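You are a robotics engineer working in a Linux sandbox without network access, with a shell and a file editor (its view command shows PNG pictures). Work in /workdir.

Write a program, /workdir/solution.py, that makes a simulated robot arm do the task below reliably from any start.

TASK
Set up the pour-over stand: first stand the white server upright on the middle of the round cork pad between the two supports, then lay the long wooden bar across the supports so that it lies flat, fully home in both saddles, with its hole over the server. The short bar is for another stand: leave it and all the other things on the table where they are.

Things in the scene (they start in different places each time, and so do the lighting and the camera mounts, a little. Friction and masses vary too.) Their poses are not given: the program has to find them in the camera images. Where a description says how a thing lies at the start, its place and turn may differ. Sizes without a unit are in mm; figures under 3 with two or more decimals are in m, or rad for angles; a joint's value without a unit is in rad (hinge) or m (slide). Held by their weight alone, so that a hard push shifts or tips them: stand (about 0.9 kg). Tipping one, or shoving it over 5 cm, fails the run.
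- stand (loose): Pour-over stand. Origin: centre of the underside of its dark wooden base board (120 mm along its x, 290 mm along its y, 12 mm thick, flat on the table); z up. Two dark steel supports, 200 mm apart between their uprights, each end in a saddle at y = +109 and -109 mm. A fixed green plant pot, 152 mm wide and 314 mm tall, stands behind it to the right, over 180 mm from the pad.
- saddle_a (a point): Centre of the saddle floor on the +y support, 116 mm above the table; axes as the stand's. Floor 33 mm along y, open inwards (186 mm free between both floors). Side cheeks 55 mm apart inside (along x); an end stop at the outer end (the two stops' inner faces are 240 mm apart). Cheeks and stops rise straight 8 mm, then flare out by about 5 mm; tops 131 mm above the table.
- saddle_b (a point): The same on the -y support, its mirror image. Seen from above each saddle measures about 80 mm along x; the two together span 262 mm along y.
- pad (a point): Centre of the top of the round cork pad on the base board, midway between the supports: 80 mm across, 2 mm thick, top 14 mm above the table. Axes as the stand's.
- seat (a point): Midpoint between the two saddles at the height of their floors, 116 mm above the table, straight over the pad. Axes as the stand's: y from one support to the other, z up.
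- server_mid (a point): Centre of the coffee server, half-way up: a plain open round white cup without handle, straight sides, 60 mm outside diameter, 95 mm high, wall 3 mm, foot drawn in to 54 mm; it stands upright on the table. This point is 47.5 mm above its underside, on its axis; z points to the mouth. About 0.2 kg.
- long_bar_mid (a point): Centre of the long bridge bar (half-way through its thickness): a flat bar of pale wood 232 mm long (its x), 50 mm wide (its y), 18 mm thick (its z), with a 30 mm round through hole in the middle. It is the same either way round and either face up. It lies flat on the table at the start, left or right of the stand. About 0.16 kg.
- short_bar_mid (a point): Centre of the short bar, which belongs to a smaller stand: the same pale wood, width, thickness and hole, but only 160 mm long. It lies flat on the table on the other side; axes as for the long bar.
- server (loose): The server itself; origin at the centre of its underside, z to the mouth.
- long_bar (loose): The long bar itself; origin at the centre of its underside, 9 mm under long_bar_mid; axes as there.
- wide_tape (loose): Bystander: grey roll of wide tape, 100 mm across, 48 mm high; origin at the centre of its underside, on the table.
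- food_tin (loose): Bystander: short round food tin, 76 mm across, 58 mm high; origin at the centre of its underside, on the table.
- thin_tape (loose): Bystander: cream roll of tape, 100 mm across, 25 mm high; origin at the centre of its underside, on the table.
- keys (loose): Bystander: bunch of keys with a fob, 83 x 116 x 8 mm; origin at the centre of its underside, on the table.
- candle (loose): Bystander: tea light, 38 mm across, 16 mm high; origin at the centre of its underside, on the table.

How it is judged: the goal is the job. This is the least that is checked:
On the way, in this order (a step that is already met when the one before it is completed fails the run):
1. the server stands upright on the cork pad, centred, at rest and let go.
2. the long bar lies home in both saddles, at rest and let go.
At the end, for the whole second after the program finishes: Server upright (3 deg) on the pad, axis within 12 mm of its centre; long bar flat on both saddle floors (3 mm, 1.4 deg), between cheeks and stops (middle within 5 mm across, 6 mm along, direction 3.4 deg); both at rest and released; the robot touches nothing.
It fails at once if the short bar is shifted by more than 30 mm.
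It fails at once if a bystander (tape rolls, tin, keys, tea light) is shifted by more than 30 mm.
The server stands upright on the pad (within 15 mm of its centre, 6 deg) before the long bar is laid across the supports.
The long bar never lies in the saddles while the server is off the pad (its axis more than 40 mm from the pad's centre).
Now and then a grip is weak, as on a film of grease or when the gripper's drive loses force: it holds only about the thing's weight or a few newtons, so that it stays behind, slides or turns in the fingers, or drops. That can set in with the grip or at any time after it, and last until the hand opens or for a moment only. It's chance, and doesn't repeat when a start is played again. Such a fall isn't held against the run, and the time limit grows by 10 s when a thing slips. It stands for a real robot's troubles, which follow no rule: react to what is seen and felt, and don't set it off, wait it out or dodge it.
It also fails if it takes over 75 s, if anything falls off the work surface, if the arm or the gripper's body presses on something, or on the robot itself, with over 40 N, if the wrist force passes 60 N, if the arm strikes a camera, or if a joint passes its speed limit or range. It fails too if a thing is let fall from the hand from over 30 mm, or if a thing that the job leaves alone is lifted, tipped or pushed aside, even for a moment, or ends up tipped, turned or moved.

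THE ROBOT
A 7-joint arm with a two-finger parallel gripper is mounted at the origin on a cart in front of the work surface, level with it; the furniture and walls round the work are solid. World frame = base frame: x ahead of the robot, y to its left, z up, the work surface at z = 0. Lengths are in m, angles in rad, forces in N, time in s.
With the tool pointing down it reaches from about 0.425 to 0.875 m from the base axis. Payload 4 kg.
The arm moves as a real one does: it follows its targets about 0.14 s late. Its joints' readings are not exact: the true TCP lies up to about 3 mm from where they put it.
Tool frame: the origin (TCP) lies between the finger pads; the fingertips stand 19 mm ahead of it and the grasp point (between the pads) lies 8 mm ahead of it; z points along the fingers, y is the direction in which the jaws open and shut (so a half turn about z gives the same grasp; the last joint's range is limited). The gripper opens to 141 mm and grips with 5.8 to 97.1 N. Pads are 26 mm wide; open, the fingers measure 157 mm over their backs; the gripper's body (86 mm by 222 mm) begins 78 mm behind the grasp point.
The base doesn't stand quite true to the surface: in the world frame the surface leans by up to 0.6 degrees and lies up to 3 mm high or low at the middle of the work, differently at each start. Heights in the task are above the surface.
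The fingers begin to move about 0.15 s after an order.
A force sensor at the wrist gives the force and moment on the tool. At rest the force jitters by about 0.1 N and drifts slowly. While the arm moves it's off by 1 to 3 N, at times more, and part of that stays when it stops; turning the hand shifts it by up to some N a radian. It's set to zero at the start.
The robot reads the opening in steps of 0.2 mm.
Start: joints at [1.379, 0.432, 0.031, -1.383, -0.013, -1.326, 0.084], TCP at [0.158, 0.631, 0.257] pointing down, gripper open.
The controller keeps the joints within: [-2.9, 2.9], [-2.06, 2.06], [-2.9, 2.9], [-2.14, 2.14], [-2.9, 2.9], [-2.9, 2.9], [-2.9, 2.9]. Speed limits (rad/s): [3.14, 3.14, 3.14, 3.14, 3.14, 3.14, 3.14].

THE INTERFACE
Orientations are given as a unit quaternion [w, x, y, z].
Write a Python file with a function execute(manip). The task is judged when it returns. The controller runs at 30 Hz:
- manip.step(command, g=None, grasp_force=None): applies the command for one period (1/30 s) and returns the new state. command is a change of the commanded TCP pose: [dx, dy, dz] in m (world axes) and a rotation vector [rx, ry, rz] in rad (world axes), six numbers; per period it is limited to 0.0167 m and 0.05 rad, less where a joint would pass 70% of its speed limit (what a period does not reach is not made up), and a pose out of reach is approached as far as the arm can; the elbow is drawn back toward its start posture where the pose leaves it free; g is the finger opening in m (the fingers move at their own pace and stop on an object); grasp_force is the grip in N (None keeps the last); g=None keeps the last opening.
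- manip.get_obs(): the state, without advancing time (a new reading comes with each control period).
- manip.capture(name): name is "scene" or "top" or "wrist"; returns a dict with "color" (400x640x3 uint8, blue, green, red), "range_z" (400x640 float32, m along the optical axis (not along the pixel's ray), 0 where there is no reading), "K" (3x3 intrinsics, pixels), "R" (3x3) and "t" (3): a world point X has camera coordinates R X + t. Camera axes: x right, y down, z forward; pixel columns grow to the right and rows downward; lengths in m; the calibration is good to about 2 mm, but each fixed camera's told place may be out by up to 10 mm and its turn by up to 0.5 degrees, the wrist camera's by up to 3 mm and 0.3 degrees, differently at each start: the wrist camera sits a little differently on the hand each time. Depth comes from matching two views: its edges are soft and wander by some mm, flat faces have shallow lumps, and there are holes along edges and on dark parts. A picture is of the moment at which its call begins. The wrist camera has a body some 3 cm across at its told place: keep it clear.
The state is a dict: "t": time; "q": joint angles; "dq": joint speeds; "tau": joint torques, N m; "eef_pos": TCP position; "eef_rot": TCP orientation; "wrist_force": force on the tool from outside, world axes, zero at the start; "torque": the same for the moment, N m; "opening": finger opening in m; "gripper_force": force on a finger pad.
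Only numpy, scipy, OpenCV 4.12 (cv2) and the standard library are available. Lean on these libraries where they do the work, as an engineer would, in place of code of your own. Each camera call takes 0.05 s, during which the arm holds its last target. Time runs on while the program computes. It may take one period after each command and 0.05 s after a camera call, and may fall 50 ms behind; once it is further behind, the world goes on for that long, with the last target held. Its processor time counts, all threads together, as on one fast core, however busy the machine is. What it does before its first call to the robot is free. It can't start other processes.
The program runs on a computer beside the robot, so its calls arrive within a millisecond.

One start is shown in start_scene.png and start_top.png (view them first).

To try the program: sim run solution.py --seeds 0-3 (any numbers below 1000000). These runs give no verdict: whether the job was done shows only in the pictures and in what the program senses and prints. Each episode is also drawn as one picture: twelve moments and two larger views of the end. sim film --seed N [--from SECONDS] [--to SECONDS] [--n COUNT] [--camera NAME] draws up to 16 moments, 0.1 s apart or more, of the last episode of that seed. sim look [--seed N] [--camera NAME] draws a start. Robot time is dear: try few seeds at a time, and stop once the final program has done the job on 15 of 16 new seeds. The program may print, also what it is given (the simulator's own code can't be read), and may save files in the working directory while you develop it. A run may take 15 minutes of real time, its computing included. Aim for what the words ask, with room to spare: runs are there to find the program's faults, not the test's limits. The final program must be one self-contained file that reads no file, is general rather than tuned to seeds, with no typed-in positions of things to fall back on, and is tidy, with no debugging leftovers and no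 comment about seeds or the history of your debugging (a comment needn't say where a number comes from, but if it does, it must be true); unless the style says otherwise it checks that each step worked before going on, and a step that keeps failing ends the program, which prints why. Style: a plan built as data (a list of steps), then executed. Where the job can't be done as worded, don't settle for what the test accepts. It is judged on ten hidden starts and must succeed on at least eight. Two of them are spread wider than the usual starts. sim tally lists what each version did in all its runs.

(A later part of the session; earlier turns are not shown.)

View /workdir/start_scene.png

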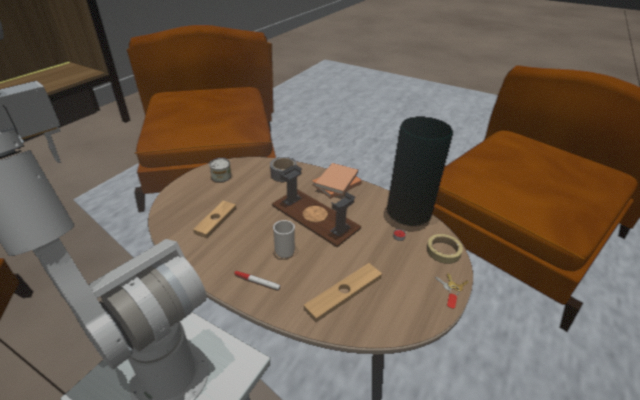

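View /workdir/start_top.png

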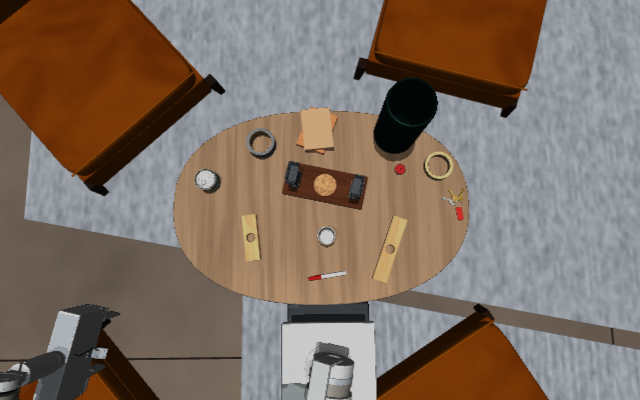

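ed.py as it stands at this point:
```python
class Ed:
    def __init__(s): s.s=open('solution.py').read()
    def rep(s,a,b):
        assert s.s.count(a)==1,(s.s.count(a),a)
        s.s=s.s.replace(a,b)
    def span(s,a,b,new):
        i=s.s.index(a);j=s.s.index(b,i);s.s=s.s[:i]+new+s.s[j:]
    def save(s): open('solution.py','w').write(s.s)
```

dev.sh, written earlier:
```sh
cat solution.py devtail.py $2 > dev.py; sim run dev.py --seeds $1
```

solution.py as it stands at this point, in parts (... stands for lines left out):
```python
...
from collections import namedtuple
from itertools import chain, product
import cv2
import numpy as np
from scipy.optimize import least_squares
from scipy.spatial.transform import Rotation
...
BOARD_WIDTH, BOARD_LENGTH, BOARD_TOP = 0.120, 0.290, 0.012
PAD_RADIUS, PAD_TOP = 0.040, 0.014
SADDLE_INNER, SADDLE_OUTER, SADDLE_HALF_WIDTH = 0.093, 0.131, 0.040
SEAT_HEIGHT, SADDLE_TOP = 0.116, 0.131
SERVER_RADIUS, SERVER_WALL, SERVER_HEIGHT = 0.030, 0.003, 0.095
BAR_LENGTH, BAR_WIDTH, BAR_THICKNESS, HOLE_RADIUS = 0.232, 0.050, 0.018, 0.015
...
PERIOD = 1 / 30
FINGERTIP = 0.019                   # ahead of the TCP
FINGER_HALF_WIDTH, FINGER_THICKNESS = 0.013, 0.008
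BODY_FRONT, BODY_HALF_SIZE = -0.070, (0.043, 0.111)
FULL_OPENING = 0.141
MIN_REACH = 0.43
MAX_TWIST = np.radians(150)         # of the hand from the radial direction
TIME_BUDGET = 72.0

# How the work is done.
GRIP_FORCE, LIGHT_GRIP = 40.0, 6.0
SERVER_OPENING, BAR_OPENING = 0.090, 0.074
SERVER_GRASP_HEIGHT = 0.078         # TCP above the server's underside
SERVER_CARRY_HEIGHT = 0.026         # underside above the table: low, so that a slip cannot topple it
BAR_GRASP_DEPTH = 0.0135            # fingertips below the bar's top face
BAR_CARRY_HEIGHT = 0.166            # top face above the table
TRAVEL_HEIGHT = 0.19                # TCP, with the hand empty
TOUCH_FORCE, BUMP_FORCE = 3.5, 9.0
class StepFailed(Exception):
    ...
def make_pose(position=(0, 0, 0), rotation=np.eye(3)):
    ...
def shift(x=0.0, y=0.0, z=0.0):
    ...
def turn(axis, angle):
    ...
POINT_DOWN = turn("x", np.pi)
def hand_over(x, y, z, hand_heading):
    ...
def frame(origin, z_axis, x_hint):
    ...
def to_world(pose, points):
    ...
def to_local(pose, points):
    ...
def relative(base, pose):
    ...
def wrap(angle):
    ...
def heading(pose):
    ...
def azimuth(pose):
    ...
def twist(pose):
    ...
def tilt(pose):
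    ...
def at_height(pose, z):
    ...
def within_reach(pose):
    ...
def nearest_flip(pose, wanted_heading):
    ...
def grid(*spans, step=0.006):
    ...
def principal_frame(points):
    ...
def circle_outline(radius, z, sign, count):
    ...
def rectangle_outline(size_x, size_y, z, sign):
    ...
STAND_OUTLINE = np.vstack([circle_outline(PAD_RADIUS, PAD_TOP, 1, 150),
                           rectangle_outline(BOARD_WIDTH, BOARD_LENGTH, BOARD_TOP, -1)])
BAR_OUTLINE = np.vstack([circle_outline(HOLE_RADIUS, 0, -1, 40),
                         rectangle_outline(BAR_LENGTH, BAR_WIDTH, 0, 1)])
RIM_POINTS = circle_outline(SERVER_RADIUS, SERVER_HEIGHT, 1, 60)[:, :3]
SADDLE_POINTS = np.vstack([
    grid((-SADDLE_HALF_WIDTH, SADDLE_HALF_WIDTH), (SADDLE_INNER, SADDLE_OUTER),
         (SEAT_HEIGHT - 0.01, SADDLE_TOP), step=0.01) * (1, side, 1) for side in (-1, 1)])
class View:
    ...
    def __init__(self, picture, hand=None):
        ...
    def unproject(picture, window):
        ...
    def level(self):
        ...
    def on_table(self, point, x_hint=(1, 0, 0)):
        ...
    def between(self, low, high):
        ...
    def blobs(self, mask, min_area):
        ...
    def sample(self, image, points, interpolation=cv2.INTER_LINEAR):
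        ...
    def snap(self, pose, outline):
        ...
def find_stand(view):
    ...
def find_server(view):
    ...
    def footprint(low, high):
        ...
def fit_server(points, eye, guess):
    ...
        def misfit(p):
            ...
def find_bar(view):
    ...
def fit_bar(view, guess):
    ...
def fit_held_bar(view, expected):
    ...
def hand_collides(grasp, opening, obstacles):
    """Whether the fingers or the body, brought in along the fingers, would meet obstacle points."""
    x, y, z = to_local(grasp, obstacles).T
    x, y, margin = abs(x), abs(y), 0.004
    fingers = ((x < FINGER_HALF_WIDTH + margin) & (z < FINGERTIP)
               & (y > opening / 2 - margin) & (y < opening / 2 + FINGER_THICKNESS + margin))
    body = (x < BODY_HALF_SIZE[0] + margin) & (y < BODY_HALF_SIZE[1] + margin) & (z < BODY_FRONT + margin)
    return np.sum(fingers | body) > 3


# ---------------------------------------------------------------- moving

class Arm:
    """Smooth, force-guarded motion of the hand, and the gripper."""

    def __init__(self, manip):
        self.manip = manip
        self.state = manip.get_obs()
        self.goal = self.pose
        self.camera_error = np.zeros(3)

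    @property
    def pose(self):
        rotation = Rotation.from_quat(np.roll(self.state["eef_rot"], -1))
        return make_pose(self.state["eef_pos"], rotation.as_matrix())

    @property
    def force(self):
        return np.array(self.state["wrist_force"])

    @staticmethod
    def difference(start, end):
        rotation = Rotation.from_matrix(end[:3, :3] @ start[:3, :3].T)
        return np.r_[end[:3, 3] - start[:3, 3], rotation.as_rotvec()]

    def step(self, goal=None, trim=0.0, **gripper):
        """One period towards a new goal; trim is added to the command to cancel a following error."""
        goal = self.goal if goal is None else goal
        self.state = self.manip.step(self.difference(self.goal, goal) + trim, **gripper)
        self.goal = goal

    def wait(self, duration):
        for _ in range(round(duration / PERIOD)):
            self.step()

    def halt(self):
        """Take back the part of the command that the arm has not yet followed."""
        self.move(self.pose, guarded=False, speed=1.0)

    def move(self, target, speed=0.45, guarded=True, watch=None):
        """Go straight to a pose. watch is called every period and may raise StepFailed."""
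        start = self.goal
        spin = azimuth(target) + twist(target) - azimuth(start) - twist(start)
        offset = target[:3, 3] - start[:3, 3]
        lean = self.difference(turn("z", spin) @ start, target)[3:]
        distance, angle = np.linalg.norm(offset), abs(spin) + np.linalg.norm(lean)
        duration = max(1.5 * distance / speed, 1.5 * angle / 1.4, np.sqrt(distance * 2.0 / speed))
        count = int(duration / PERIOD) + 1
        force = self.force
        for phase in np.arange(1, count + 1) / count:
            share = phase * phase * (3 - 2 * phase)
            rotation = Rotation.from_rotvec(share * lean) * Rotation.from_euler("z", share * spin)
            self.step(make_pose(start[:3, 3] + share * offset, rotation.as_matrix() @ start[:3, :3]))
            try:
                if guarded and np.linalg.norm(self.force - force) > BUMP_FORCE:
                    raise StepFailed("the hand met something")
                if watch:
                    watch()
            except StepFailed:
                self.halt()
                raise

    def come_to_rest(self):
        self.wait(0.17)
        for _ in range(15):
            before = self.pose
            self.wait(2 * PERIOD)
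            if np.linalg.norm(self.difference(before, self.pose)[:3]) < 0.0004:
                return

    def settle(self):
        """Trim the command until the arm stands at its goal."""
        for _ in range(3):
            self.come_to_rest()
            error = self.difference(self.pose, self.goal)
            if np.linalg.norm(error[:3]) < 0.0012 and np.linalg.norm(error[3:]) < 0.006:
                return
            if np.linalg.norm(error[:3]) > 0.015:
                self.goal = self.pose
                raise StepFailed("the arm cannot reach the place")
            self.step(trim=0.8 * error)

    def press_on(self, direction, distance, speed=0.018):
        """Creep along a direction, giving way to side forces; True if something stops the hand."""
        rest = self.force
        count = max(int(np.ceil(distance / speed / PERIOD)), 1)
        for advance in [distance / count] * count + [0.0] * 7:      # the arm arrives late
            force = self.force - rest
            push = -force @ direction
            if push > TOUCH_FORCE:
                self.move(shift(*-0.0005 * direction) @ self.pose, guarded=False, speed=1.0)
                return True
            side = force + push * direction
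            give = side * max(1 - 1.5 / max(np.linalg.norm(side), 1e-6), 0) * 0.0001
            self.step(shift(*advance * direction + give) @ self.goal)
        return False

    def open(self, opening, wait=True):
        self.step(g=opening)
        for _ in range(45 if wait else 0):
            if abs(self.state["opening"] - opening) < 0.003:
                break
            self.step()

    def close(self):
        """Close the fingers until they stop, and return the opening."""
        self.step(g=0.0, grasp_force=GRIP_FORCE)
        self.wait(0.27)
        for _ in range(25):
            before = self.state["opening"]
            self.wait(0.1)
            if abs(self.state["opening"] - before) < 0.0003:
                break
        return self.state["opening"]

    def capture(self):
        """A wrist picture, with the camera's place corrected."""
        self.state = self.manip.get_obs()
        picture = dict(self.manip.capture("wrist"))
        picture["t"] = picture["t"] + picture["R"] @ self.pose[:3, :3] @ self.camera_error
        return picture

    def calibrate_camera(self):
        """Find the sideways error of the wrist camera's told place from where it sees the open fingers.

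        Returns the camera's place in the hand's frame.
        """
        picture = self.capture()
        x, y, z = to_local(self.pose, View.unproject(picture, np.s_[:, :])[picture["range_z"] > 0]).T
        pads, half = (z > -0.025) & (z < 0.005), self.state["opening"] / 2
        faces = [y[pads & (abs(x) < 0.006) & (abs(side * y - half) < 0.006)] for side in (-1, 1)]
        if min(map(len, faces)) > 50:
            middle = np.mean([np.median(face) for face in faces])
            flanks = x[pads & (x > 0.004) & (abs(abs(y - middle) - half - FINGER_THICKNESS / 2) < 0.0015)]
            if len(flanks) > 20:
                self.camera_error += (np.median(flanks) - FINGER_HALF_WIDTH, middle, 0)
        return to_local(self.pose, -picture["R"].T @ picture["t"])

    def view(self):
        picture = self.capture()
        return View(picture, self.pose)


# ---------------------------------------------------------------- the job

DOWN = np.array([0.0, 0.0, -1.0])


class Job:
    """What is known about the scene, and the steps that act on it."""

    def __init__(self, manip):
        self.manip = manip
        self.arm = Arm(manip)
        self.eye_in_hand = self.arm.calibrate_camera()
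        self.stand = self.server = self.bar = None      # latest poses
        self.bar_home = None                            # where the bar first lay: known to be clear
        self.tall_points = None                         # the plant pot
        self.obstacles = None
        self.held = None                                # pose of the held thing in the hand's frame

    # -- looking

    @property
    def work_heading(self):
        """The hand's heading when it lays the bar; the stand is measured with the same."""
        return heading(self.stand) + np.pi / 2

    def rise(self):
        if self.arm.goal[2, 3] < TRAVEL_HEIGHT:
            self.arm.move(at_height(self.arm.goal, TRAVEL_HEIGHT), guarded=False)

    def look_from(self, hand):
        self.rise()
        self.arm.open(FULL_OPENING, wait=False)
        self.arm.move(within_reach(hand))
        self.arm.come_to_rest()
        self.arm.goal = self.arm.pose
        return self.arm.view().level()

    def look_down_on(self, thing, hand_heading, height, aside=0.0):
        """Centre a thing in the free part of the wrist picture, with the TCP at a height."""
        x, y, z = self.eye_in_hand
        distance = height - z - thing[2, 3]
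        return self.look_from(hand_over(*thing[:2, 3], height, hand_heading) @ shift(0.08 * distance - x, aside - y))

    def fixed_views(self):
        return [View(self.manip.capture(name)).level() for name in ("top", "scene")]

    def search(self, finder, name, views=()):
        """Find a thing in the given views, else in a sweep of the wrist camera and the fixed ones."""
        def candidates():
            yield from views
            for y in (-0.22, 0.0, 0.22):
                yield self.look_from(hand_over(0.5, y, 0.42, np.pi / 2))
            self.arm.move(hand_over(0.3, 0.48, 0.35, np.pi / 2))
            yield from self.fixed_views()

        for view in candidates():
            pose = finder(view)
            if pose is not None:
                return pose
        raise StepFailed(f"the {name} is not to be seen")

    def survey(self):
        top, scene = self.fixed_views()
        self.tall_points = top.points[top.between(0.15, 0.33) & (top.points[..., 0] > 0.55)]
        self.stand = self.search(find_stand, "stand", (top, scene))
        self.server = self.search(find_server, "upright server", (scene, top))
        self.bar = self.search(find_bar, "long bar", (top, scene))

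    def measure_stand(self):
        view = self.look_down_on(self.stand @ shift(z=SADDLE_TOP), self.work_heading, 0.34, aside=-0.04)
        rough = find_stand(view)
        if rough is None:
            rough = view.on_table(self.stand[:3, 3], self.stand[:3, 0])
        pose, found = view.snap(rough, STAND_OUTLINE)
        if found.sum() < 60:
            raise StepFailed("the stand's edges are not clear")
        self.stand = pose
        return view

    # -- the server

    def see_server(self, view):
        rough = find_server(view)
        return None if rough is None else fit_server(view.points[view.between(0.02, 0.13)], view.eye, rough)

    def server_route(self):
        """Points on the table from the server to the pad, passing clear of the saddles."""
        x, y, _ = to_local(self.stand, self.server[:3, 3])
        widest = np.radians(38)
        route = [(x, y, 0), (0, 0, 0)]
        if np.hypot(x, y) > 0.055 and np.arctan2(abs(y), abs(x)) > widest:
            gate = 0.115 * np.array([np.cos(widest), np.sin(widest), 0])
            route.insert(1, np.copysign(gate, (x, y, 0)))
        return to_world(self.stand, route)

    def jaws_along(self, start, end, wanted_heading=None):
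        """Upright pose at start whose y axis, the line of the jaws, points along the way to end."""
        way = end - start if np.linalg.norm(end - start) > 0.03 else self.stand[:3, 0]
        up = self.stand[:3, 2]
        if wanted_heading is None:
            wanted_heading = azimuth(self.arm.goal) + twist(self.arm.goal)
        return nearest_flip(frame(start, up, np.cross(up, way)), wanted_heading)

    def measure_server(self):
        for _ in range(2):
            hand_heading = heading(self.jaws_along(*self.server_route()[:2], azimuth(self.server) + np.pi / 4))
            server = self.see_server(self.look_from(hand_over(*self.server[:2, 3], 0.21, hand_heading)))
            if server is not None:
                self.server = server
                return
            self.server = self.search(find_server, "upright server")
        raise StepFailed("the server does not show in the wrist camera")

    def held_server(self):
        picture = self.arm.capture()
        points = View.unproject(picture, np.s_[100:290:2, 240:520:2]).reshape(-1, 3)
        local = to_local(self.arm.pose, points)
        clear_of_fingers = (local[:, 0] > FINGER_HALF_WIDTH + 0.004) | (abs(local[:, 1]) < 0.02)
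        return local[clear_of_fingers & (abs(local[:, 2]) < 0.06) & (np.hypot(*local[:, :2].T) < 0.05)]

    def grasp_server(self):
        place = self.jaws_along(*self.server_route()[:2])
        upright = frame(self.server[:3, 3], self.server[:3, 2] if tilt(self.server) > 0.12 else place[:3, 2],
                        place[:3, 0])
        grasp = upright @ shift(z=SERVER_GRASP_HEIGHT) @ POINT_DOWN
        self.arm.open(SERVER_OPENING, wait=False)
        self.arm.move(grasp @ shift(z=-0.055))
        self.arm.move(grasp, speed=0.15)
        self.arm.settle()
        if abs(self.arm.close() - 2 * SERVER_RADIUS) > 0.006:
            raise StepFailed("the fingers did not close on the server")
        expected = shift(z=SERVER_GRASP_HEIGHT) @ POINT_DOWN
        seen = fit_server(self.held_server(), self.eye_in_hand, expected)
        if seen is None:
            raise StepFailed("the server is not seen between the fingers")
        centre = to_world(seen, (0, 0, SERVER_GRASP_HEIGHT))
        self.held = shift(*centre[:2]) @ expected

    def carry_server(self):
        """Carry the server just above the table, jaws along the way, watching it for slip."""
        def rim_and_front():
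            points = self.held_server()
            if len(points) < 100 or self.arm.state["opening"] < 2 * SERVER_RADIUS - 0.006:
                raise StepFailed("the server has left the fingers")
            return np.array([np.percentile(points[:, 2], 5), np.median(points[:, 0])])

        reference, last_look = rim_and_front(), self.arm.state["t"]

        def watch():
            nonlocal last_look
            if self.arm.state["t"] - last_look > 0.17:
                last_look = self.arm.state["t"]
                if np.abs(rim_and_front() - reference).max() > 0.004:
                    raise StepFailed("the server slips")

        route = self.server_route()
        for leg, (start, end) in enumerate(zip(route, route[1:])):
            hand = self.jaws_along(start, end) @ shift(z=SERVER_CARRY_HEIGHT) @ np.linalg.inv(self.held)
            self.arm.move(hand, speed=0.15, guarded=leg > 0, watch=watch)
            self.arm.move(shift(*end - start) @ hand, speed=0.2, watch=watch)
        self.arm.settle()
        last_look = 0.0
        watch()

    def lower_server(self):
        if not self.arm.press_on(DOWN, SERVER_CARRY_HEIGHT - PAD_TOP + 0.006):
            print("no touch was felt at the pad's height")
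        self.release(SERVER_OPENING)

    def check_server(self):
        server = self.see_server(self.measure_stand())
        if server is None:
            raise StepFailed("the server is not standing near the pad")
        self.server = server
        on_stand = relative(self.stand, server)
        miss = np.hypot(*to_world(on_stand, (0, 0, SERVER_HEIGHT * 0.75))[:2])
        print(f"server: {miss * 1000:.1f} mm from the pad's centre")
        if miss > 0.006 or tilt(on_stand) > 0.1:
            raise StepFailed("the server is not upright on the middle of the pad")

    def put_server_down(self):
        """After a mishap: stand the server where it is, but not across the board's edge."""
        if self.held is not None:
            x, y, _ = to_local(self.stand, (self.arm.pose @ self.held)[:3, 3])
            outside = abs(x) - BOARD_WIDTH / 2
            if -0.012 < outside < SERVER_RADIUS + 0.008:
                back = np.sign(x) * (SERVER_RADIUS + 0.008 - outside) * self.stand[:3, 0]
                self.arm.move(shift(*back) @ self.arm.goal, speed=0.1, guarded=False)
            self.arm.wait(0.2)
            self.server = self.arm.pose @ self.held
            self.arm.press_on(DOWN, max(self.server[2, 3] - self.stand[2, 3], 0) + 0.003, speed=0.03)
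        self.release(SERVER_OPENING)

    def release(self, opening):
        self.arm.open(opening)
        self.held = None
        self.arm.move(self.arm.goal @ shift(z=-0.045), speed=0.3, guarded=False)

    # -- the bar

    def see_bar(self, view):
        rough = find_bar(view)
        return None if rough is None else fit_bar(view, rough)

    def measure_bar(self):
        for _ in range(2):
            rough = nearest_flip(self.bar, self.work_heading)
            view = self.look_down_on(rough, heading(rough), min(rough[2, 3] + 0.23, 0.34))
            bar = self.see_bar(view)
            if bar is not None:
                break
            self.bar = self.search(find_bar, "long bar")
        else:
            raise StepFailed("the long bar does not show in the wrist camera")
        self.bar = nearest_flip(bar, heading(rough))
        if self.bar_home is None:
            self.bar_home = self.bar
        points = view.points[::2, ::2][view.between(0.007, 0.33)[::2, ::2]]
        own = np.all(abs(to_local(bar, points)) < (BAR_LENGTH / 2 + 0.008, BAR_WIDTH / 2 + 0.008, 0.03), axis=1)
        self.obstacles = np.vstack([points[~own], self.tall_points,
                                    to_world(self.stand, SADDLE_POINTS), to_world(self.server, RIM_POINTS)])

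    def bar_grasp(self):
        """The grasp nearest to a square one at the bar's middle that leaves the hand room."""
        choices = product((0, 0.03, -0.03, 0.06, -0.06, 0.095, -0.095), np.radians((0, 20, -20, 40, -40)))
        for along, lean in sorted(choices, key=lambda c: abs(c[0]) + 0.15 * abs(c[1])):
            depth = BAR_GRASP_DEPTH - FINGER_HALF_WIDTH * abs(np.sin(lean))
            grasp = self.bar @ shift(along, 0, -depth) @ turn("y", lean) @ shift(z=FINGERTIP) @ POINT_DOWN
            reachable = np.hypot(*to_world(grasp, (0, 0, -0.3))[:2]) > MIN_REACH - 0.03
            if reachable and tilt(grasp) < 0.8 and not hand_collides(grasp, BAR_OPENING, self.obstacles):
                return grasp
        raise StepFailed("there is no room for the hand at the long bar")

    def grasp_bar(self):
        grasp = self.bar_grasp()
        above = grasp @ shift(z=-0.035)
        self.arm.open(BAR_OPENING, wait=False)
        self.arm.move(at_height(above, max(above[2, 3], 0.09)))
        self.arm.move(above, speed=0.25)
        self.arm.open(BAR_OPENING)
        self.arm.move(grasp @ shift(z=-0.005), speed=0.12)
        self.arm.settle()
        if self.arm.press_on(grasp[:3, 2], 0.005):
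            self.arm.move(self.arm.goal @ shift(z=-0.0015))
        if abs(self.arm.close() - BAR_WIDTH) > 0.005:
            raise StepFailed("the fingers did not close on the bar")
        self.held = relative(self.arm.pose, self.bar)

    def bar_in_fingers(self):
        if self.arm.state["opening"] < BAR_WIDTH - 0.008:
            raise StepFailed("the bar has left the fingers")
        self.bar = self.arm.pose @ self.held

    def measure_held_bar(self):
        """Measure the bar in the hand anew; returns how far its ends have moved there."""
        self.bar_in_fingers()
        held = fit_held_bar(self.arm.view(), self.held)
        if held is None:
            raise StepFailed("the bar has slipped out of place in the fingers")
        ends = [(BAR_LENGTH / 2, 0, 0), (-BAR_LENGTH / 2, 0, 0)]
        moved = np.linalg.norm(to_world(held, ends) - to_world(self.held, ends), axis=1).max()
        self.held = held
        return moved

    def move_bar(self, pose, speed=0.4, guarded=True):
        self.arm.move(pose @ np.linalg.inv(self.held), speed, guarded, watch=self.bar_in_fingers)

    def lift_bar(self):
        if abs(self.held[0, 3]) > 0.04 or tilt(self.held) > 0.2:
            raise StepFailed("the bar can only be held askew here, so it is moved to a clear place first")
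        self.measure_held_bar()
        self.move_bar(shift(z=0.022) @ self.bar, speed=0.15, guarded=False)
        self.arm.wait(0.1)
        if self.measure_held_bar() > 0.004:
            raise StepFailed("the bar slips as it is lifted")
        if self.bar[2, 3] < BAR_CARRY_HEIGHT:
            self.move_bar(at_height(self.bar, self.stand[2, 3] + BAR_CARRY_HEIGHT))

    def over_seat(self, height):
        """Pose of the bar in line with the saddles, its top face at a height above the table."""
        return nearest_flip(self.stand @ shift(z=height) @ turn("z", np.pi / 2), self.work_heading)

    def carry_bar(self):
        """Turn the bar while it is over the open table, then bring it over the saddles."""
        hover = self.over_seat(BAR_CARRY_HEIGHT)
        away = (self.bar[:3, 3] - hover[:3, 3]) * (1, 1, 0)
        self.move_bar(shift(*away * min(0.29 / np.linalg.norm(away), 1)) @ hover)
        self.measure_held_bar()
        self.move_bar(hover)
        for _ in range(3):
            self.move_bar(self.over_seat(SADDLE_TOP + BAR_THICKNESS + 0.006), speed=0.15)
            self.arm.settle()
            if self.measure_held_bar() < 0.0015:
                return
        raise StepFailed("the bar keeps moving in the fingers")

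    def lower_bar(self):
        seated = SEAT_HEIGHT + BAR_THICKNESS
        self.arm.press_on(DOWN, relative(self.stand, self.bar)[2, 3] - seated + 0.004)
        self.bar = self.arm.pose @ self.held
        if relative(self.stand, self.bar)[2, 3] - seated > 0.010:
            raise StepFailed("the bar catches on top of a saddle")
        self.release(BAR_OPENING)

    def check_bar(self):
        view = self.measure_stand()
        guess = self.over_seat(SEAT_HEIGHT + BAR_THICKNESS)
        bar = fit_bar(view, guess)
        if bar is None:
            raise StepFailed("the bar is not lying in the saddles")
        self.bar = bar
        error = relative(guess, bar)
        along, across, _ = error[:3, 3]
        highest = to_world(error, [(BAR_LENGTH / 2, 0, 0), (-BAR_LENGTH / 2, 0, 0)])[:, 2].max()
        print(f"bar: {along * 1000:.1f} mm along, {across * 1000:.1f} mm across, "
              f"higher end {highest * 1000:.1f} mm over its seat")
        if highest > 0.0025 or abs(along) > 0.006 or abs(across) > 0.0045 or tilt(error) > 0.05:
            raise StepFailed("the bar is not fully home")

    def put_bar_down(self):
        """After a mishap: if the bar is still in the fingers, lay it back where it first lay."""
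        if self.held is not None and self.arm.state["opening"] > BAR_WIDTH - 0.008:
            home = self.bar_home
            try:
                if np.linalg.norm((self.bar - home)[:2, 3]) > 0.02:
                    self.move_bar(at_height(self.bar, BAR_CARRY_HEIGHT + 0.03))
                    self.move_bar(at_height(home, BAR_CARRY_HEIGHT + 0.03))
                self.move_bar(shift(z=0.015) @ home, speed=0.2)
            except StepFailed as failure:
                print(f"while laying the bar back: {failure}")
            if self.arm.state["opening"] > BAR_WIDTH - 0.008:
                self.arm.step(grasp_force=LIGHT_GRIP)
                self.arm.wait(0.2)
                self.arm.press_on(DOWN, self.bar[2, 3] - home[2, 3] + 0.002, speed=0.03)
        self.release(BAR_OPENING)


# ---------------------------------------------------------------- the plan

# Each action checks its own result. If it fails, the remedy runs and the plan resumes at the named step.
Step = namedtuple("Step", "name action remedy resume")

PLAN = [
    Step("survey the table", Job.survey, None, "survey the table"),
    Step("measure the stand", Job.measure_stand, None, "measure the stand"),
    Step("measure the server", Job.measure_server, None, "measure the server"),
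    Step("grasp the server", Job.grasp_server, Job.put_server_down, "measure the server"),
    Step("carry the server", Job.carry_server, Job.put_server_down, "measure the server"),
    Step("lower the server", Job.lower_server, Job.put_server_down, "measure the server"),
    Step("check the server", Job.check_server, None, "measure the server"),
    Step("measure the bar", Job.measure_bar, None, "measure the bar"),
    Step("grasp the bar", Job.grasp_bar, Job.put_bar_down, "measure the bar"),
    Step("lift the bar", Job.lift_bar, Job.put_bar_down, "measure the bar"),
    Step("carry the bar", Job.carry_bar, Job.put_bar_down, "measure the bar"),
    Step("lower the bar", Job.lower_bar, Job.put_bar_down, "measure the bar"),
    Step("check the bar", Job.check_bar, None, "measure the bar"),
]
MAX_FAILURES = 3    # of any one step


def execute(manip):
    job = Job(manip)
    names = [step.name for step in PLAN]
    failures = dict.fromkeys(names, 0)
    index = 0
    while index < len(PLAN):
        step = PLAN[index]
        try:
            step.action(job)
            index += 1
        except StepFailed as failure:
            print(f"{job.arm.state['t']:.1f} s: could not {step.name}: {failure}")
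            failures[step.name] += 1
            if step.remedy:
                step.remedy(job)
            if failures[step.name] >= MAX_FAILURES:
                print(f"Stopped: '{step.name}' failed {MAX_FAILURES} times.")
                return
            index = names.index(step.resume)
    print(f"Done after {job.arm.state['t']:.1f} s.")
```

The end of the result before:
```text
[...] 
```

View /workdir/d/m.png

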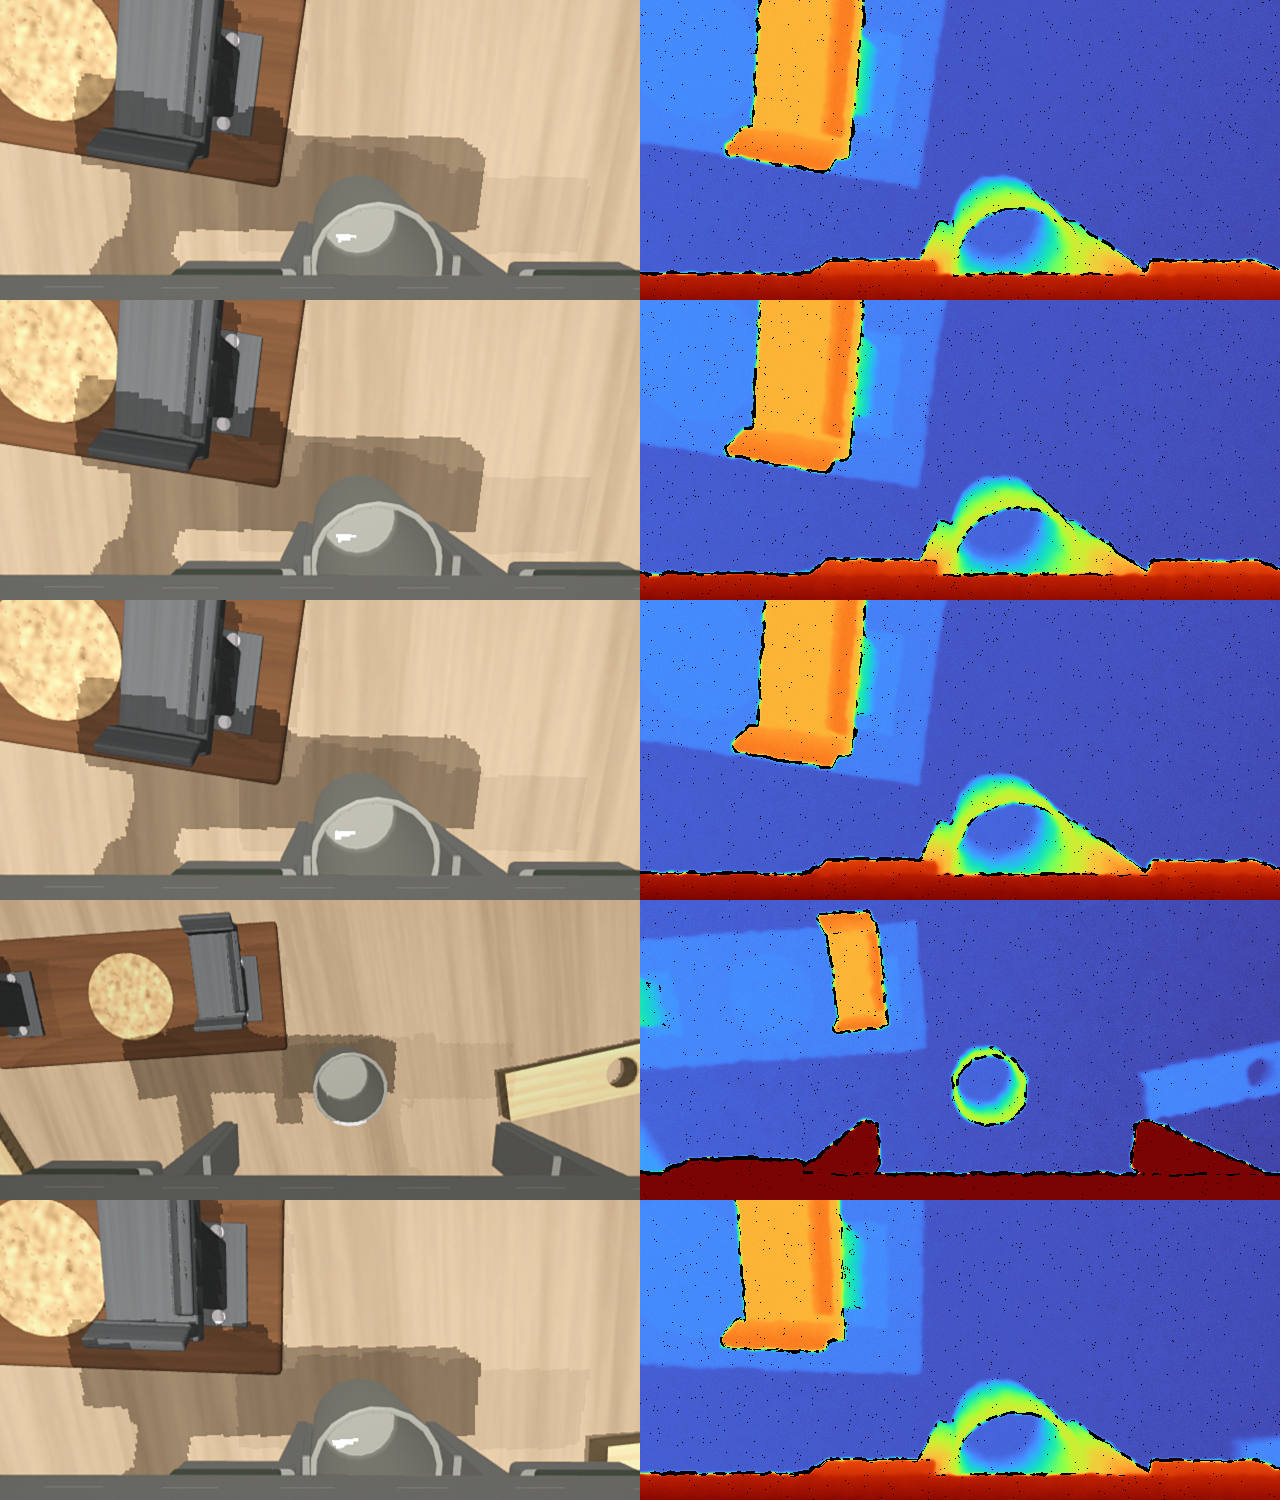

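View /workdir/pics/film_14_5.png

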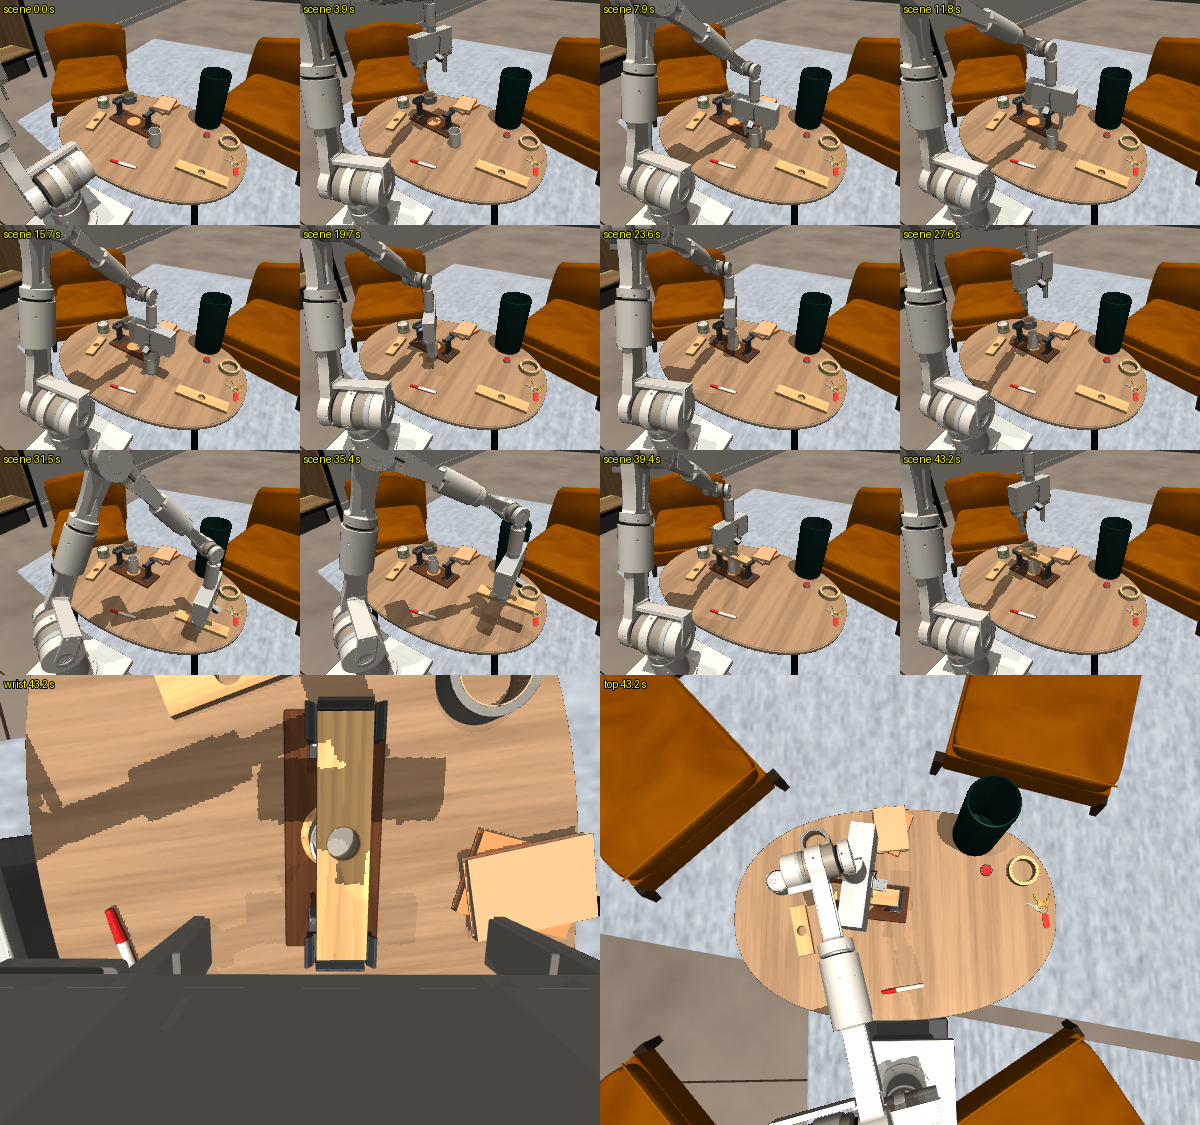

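```bash
cd /workdir; python3 - <<'E'
from ed import Ed
e=Ed()
e.rep("TIME_BUDGET = 72.0\n","")
e.rep("self.work_heading, 0.34, aside=-0.04)","self.work_heading, 0.37, aside=-0.04)")
e.rep("shift(0.08 * distance - x, aside - y)","shift(0.07 * distance - x, aside - y)")
e.span("    def fixed_views","    def measure_stand",'''    def fixed_views(self):
        return [View(self.manip.capture(name)).level() for name in ("scene", "top")]

    def search(self, finder, name, views=None):
        """Find a thing with the fixed cameras, if need be with the arm out of the way, else from the wrist."""
        def candidates():
            yield from views or self.fixed_views()
            for y in (-0.22, 0.0, 0.22):
                yield self.look_from(hand_over(0.5, y, 0.42, np.pi / 2))
            self.arm.move(hand_over(0.3, 0.48, 0.35, np.pi / 2))
            yield from self.fixed_views()

        for view in candidates():
            pose = finder(view)
            if pose is not None:
                return pose
        raise StepFailed(f"the {name} is not to be seen")

    def survey(self):
        scene, top = self.fixed_views()
        self.tall_points = top.points[top.between(0.15, 0.33) & (top.points[..., 0] > 0.55)]
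        self.stand = self.search(find_stand, "stand", (top, scene))
        self.server = self.search(find_server, "upright server", (scene, top))
        self.bar = self.search(find_bar, "long bar", (top, scene))

''')
e.rep('"""Find a thing with the fixed cameras, if need be with the arm out of the way, else from the wrist."""','"""Find a thing: with the fixed cameras, in a sweep of the wrist camera, or with the arm aside."""')
e.rep('''    def capture(self):
        """A wrist''','''    def holds(self, width):
        return abs(self.state["opening"] - width) < 0.006

    def check_grip(self):
        if self.state["gripper_force"] < GRIP_FORCE / 2:
            raise StepFailed("the grip has gone weak")

    def capture(self):
        """A wrist''')
e.rep('''        """Close the fingers until they stop, and return the opening."""''','''        """Close the fingers until they stop."""''')
e.rep('''                break
        return self.state["opening"]
''','''                break
''')
e.rep('''        if abs(self.arm.close() - 2 * SERVER_RADIUS) > 0.006:''','''        self.arm.close()
        if not self.arm.holds(2 * SERVER_RADIUS):''')
e.rep('''len(points) < 100 or self.arm.state["opening"] < 2 * SERVER_RADIUS - 0.006:''','''len(points) < 100 or not self.arm.holds(2 * SERVER_RADIUS):''')
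e.rep('''            nonlocal last_look
''','''            nonlocal last_look
            self.arm.check_grip()
''')
e.span("    def lower_server","    # -- the bar",'''    def lower_server(self):
        above_pad = relative(self.stand, self.arm.pose @ self.held)[2, 3] - PAD_TOP
        self.arm.press_on(DOWN, above_pad + 0.006)
        self.release(SERVER_OPENING)

    def judge_server(self, server):
        if server is None:
            raise StepFailed("the server is not standing near the pad")
        self.server = server
        on_stand = relative(self.stand, server)
        miss = np.hypot(*to_world(on_stand, (0, 0, SERVER_HEIGHT * 0.75))[:2])
        print(f"server: {miss * 1000:.1f} mm from the pad's centre")
        if miss > 0.007 or tilt(on_stand) > 0.1:
            raise StepFailed("the server is not upright on the middle of the pad")

    def check_server(self):
        self.judge_server(self.see_server(self.measure_stand()))

    def check_server_under_bar(self):
        view = self.look_down_on(self.server, self.work_heading, 0.28, aside=-0.14)
        wall = view.points[view.between(0.02, PAD_TOP + SERVER_HEIGHT - 0.003)]
        self.judge_server(fit_server(wall, view.eye, self.stand @ shift(z=PAD_TOP)))

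    def put_server_down(self):
        """After a mishap: stand the server where it is, but not across the board's edge."""
        if self.held is not None and self.arm.holds(2 * SERVER_RADIUS):
            x, y, _ = to_local(self.stand, (self.arm.pose @ self.held)[:3, 3])
            outside = abs(x) - BOARD_WIDTH / 2
            if -0.012 < outside < SERVER_RADIUS + 0.008 and abs(y) < BOARD_LENGTH / 2 + SERVER_RADIUS:
                back = np.sign(x) * (SERVER_RADIUS + 0.008 - outside) * self.stand[:3, 0]
                self.arm.move(shift(*back) @ self.arm.goal, speed=0.1, guarded=False)
            self.arm.wait(0.2)
            self.server = self.arm.pose @ self.held
            self.arm.press_on(DOWN, max(self.server[2, 3] - self.stand[2, 3], 0) + 0.003, speed=0.03)
        self.release(SERVER_OPENING)

    def release(self, opening):
        """Let go and back away. Fingers that have shut on nothing stay shut until they are clear."""
        if self.arm.state["opening"] > 0.045:
            self.arm.open(opening)
        self.held = None
        self.arm.move(self.arm.goal @ shift(z=-0.045), speed=0.3, guarded=False)

''')
e.rep('''    def bar_grasp(self):
        """The grasp nearest to a square one at the bar's middle that leaves the hand room."""
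        choices = product((0, 0.03, -0.03, 0.06, -0.06, 0.095, -0.095), np.radians((0, 20, -20, 40, -40)))
''','''    def bar_grasp(self, furthest):
        """The grasp nearest to a square one at the bar's middle that leaves the hand room."""
        choices = product(np.linspace(-furthest, furthest, 9), np.radians((0, 20, -20, 40, -40)))
''')
e.rep('''    def grasp_bar(self):
        grasp = self.bar_grasp()
''','''    def grasp_bar(self, furthest=0.06):
        """Take the bar across its width, by default so near its middle that the fingers clear the saddles."""
        grasp = self.bar_grasp(furthest)
''')
e.rep('''        if abs(self.arm.close() - BAR_WIDTH) > 0.005:''','''        self.arm.close()
        if not self.arm.holds(BAR_WIDTH):''')
e.span("    def bar_in_fingers","    def measure_held_bar",'''    def track_bar(self):
        if not self.arm.holds(BAR_WIDTH):
            raise StepFailed("the bar has left the fingers")
        self.bar = self.arm.pose @ self.held

    def track_bar_and_grip(self):
        self.track_bar()
        self.arm.check_grip()

''')
e.rep("        self.bar_in_fingers()\n","        self.track_bar()\n")
e.span("    def move_bar","    def over_seat",'''    def move_bar(self, pose, speed=0.4, guarded=True, watch=None):
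        self.arm.move(pose @ np.linalg.inv(self.held), speed, guarded, watch or self.track_bar)

    def lift_bar(self):
        self.measure_held_bar()
        self.move_bar(shift(z=0.022) @ self.bar, speed=0.15, guarded=False, watch=self.track_bar_and_grip)
        self.arm.wait(0.1)
        if self.measure_held_bar() > 0.005:
            raise StepFailed("the bar slips as it is lifted")
        self.move_bar(self.clear_of_saddles(self.bar), watch=self.track_bar_and_grip)

    def clear_of_saddles(self, bar):
        """A pose of the bar, raised until its lower end can pass over the stand."""
        height = self.stand[2, 3] + BAR_CARRY_HEIGHT + BAR_LENGTH / 2 * abs(bar[2, 0])
        return at_height(bar, max(height, bar[2, 3]))

''')
e.rep('''        self.move_bar(shift(*away * min(0.29 / np.linalg.norm(away), 1)) @ hover)
''','''        self.move_bar(within_reach(shift(*away * min(0.29 / np.linalg.norm(away), 1)) @ hover),
                      watch=self.track_bar_and_grip)
''')
e.span("    def put_bar_down","# ---------------------------------------------------------------- the plan",'''    def put_bar_down(self):
        """If the bar is still in the fingers, lay it back where it first lay; then let go."""
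        if self.held is not None and self.arm.holds(BAR_WIDTH):
            home = self.bar_home
            try:
                if np.linalg.norm((self.bar - home)[:2, 3]) > 0.01:
                    self.move_bar(self.clear_of_saddles(self.bar), speed=0.3, guarded=False)
                    self.move_bar(self.clear_of_saddles(home))
                if self.bar[2, 3] > home[2, 3] + 0.015:
                    self.move_bar(shift(z=0.015) @ home, speed=0.25)
            except StepFailed as failure:
                print(f"while laying the bar back: {failure}")
            if self.arm.holds(BAR_WIDTH):
                self.arm.wait(0.2)
                self.track_bar()
                self.arm.press_on(DOWN, max(self.bar[2, 3] - home[2, 3], 0) + 0.002, speed=0.03)
        self.release(BAR_OPENING)

    def clear_bar_away(self):
        """Take a bar that has come to lie on or against the stand back to its first place."""
        if self.bar_home is None:
            return
        self.measure_bar()
        if np.linalg.norm((self.bar - self.stand)[:2, 3]) < 0.23 or tilt(self.bar) > 0.1:
            self.grasp_bar(furthest=0.1)
            self.put_bar_down()


''')
e.rep("GRIP_FORCE, LIGHT_GRIP = 40.0, 6.0","GRIP_FORCE = 40.0")
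e.span("PLAN = [","MAX_FAILURES",'''PLAN = [
    Step("survey the table", Job.survey, None, "survey the table"),
    Step("measure the stand", Job.measure_stand, None, "survey the table"),
    Step("measure the server", Job.measure_server, None, "measure the server"),
    Step("grasp the server", Job.grasp_server, Job.put_server_down, "measure the server"),
    Step("carry the server", Job.carry_server, Job.put_server_down, "measure the server"),
    Step("lower the server", Job.lower_server, Job.put_server_down, "measure the server"),
    Step("clear a stray bar away", Job.clear_bar_away, Job.put_bar_down, "clear a stray bar away"),
    Step("check the server", Job.check_server, None, "measure the server"),
    Step("measure the bar", Job.measure_bar, None, "measure the bar"),
    Step("grasp the bar", Job.grasp_bar, Job.put_bar_down, "measure the bar"),
    Step("lift the bar", Job.lift_bar, Job.put_bar_down, "measure the bar"),
    Step("carry the bar", Job.carry_bar, Job.put_bar_down, "check the bar"),
    Step("lower the bar", Job.lower_bar, Job.put_bar_down, "check the bar"),
    Step("check the bar", Job.check_bar, None, "clear a stray bar away"),
    Step("check the server under the bar", Job.check_server_under_bar, None, "clear a stray bar away"),
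]
''')
e.save()
E
cat > inj.py <<'E'

# ---- fault injection: open the fingers once while the bar (or server) is at a given distance from the pad
def hook(job,name):
    arm=job.arm
    if not hasattr(job,'inj'):
        job.inj=None
    if name=='measure the server' and job.inj is None:
        k=int(abs(job.manip.capture('scene')['t'][0])*1e5); job.inj=CASES.get(k,CASES[0]); print('case',k,job.inj)
        real=arm.step; st={'n':0}
        def step(goal=None,trim=0.0,**g):
            what,D=job.inj
            if st['n']==0 and job.cur=='carry the '+what and np.linalg.norm((arm.pose-job.stand)[:2,3])<D:
                st['n']=1; g=dict(g=arm.state['opening']+0.004); print('inject',arm.state['t'])
            elif st['n']>0:
                st['n']+=1
                if st['n']==9 and not g: g=dict(g=0.0)
            real(goal,trim,**g)
        arm.step=step
    job.cur=name
CASES={0:('bar',.2),963:('bar',.24),1137:('bar',.15),2016:('bar',.07),2687:('server',.1),351:('bar',.02)}
E
sh dev.sh 7,3,0,2 inj.py
```

```text
seed 7: stopped at 29.67 s: the force at the wrist passed 60 N (29.67 s)
  peaks (forces smoothed over 0.04 s; joint_speed as a share of its limit): {'wrist_N': 60.48, 'joint_speed': 0.6}
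  printed:
    case 28790 ('bar', 0.2)
    server: 0.9 mm from the pad's centre
    inject 24.8833
    25.6 s: could not carry the bar: the bar has left the fingers
    27.7 s: could not check the bar: the bar is not lying in the saddles
    0.0:survey 0.0:measure 3.8:measure 5.5:grasp 7.9:carry 12.4:lower 14.5:clear 14.5:check 16.4:measure 18.3:grasp 21.8:lift 23.3:carry 26.2:check 27.7:clear
    d/r28790.pkl
seed 3: ran (57.05 s)
  peaks (forces smoothed over 0.04 s; joint_speed as a share of its limit): {'wrist_N': 31.53, 'joint_speed': 0.34}
  printed:
    case 29447 ('bar', 0.2)
    server: 1.4 mm from the pad's centre
    inject 23.9833
    24.8 s: could not carry the bar: the bar has left the fingers
    26.6 s: could not check the bar: the bar is not lying in the saddles
    server: 0.8 mm from the pad's centre
    bar: 1.0 mm along, 1.5 mm across, higher end -0.3 mm over its seat
    server: 0.7 mm from the pad's centre
    Done after 55.7 s.
    0.0:survey 0.0:measure 3.6:measure 5.2:grasp 7.8:carry 10.7:lower 12.9:clear 12.9:check 14.8:measure 17.2:grasp 21.0:lift 22.6:carry 25.3:check 26.6:clear 37.0:check 39.4:measure 41.8:grasp 45.4:lift 47.0:carry 50.1:lower 52.5:check 54.5:check
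    d/r29447.pkl
seed 0: ran (68.7 s, 0.05 s of it while the program computed)
  peaks (forces smoothed over 0.04 s; joint_speed as a share of its limit): {'wrist_N': 22.92, 'joint_speed': 0.37}
  printed:
    case 28528 ('bar', 0.2)
    server: 0.8 mm from the pad's centre
    inject 27.2333
    28.0 s: could not carry the bar: the bar has left the fingers
    bar: 3.0 mm along, 3.6 mm across, higher end 10.7 mm over its seat
    29.8 s: could not check the bar: the bar is not fully home
    server: 1.2 mm from the pad's centre
    bar: -0.1 mm along, 1.3 mm across, higher end 0.1 mm over its seat
    server: 0.4 mm from the pad's centre
    Done after 67.3 s.
    0.0:survey 0.0:measure 3.6:measure 5.2:grasp 7.6:carry 12.0:lower 14.1:clear 14.1:check 15.8:measure 19.1:grasp 22.6:lift 24.2:carry 28.5:check 29.8:clear 45.2:check 48.6:measure 51.7:grasp 55.5:lift 57.0:carry 62.4:lower 64.8:check 66.0:check
    d/r28528.pkl
seed 2: ran (56.3 s)
  peaks (forces smoothed over 0.04 s; joint_speed as a share of its limit): {'wrist_N': 19.44, 'joint_speed': 0.42}
  printed:
    case 29505 ('bar', 0.2)
    server: 1.8 mm from the pad's centre
    inject 24.5333
    25.3 s: could not carry the bar: the bar has left the fingers
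    27.0 s: could not check the bar: the bar is not lying in the saddles
    server: 2.2 mm from the pad's centre
    bar: 1.2 mm along, 0.6 mm across, higher end 0.7 mm over its seat
    server: 1.0 mm from the pad's centre
    Done after 55.0 s.
    0.0:survey 0.0:measure 3.6:measure 5.0:grasp 7.6:carry 12.0:lower 14.1:clear 14.1:check 15.9:measure 18.2:grasp 21.7:lift 23.3:carry 25.8:check 27.0:clear 37.0:check 39.6:measure 41.8:grasp 45.4:lift 47.0:carry 49.8:lower 52.2:check 53.7:check
    d/r29505.pkl
seed 0 drawn, picture: /workdir/pics/film_18_0.png
seed 2 drawn, picture: /workdir/pics/film_18_2.png
seed 3 drawn, picture: /workdir/pics/film_18_3.png
seed 7 drawn, picture: /workdir/pics/film_18_7.png
4 run
```

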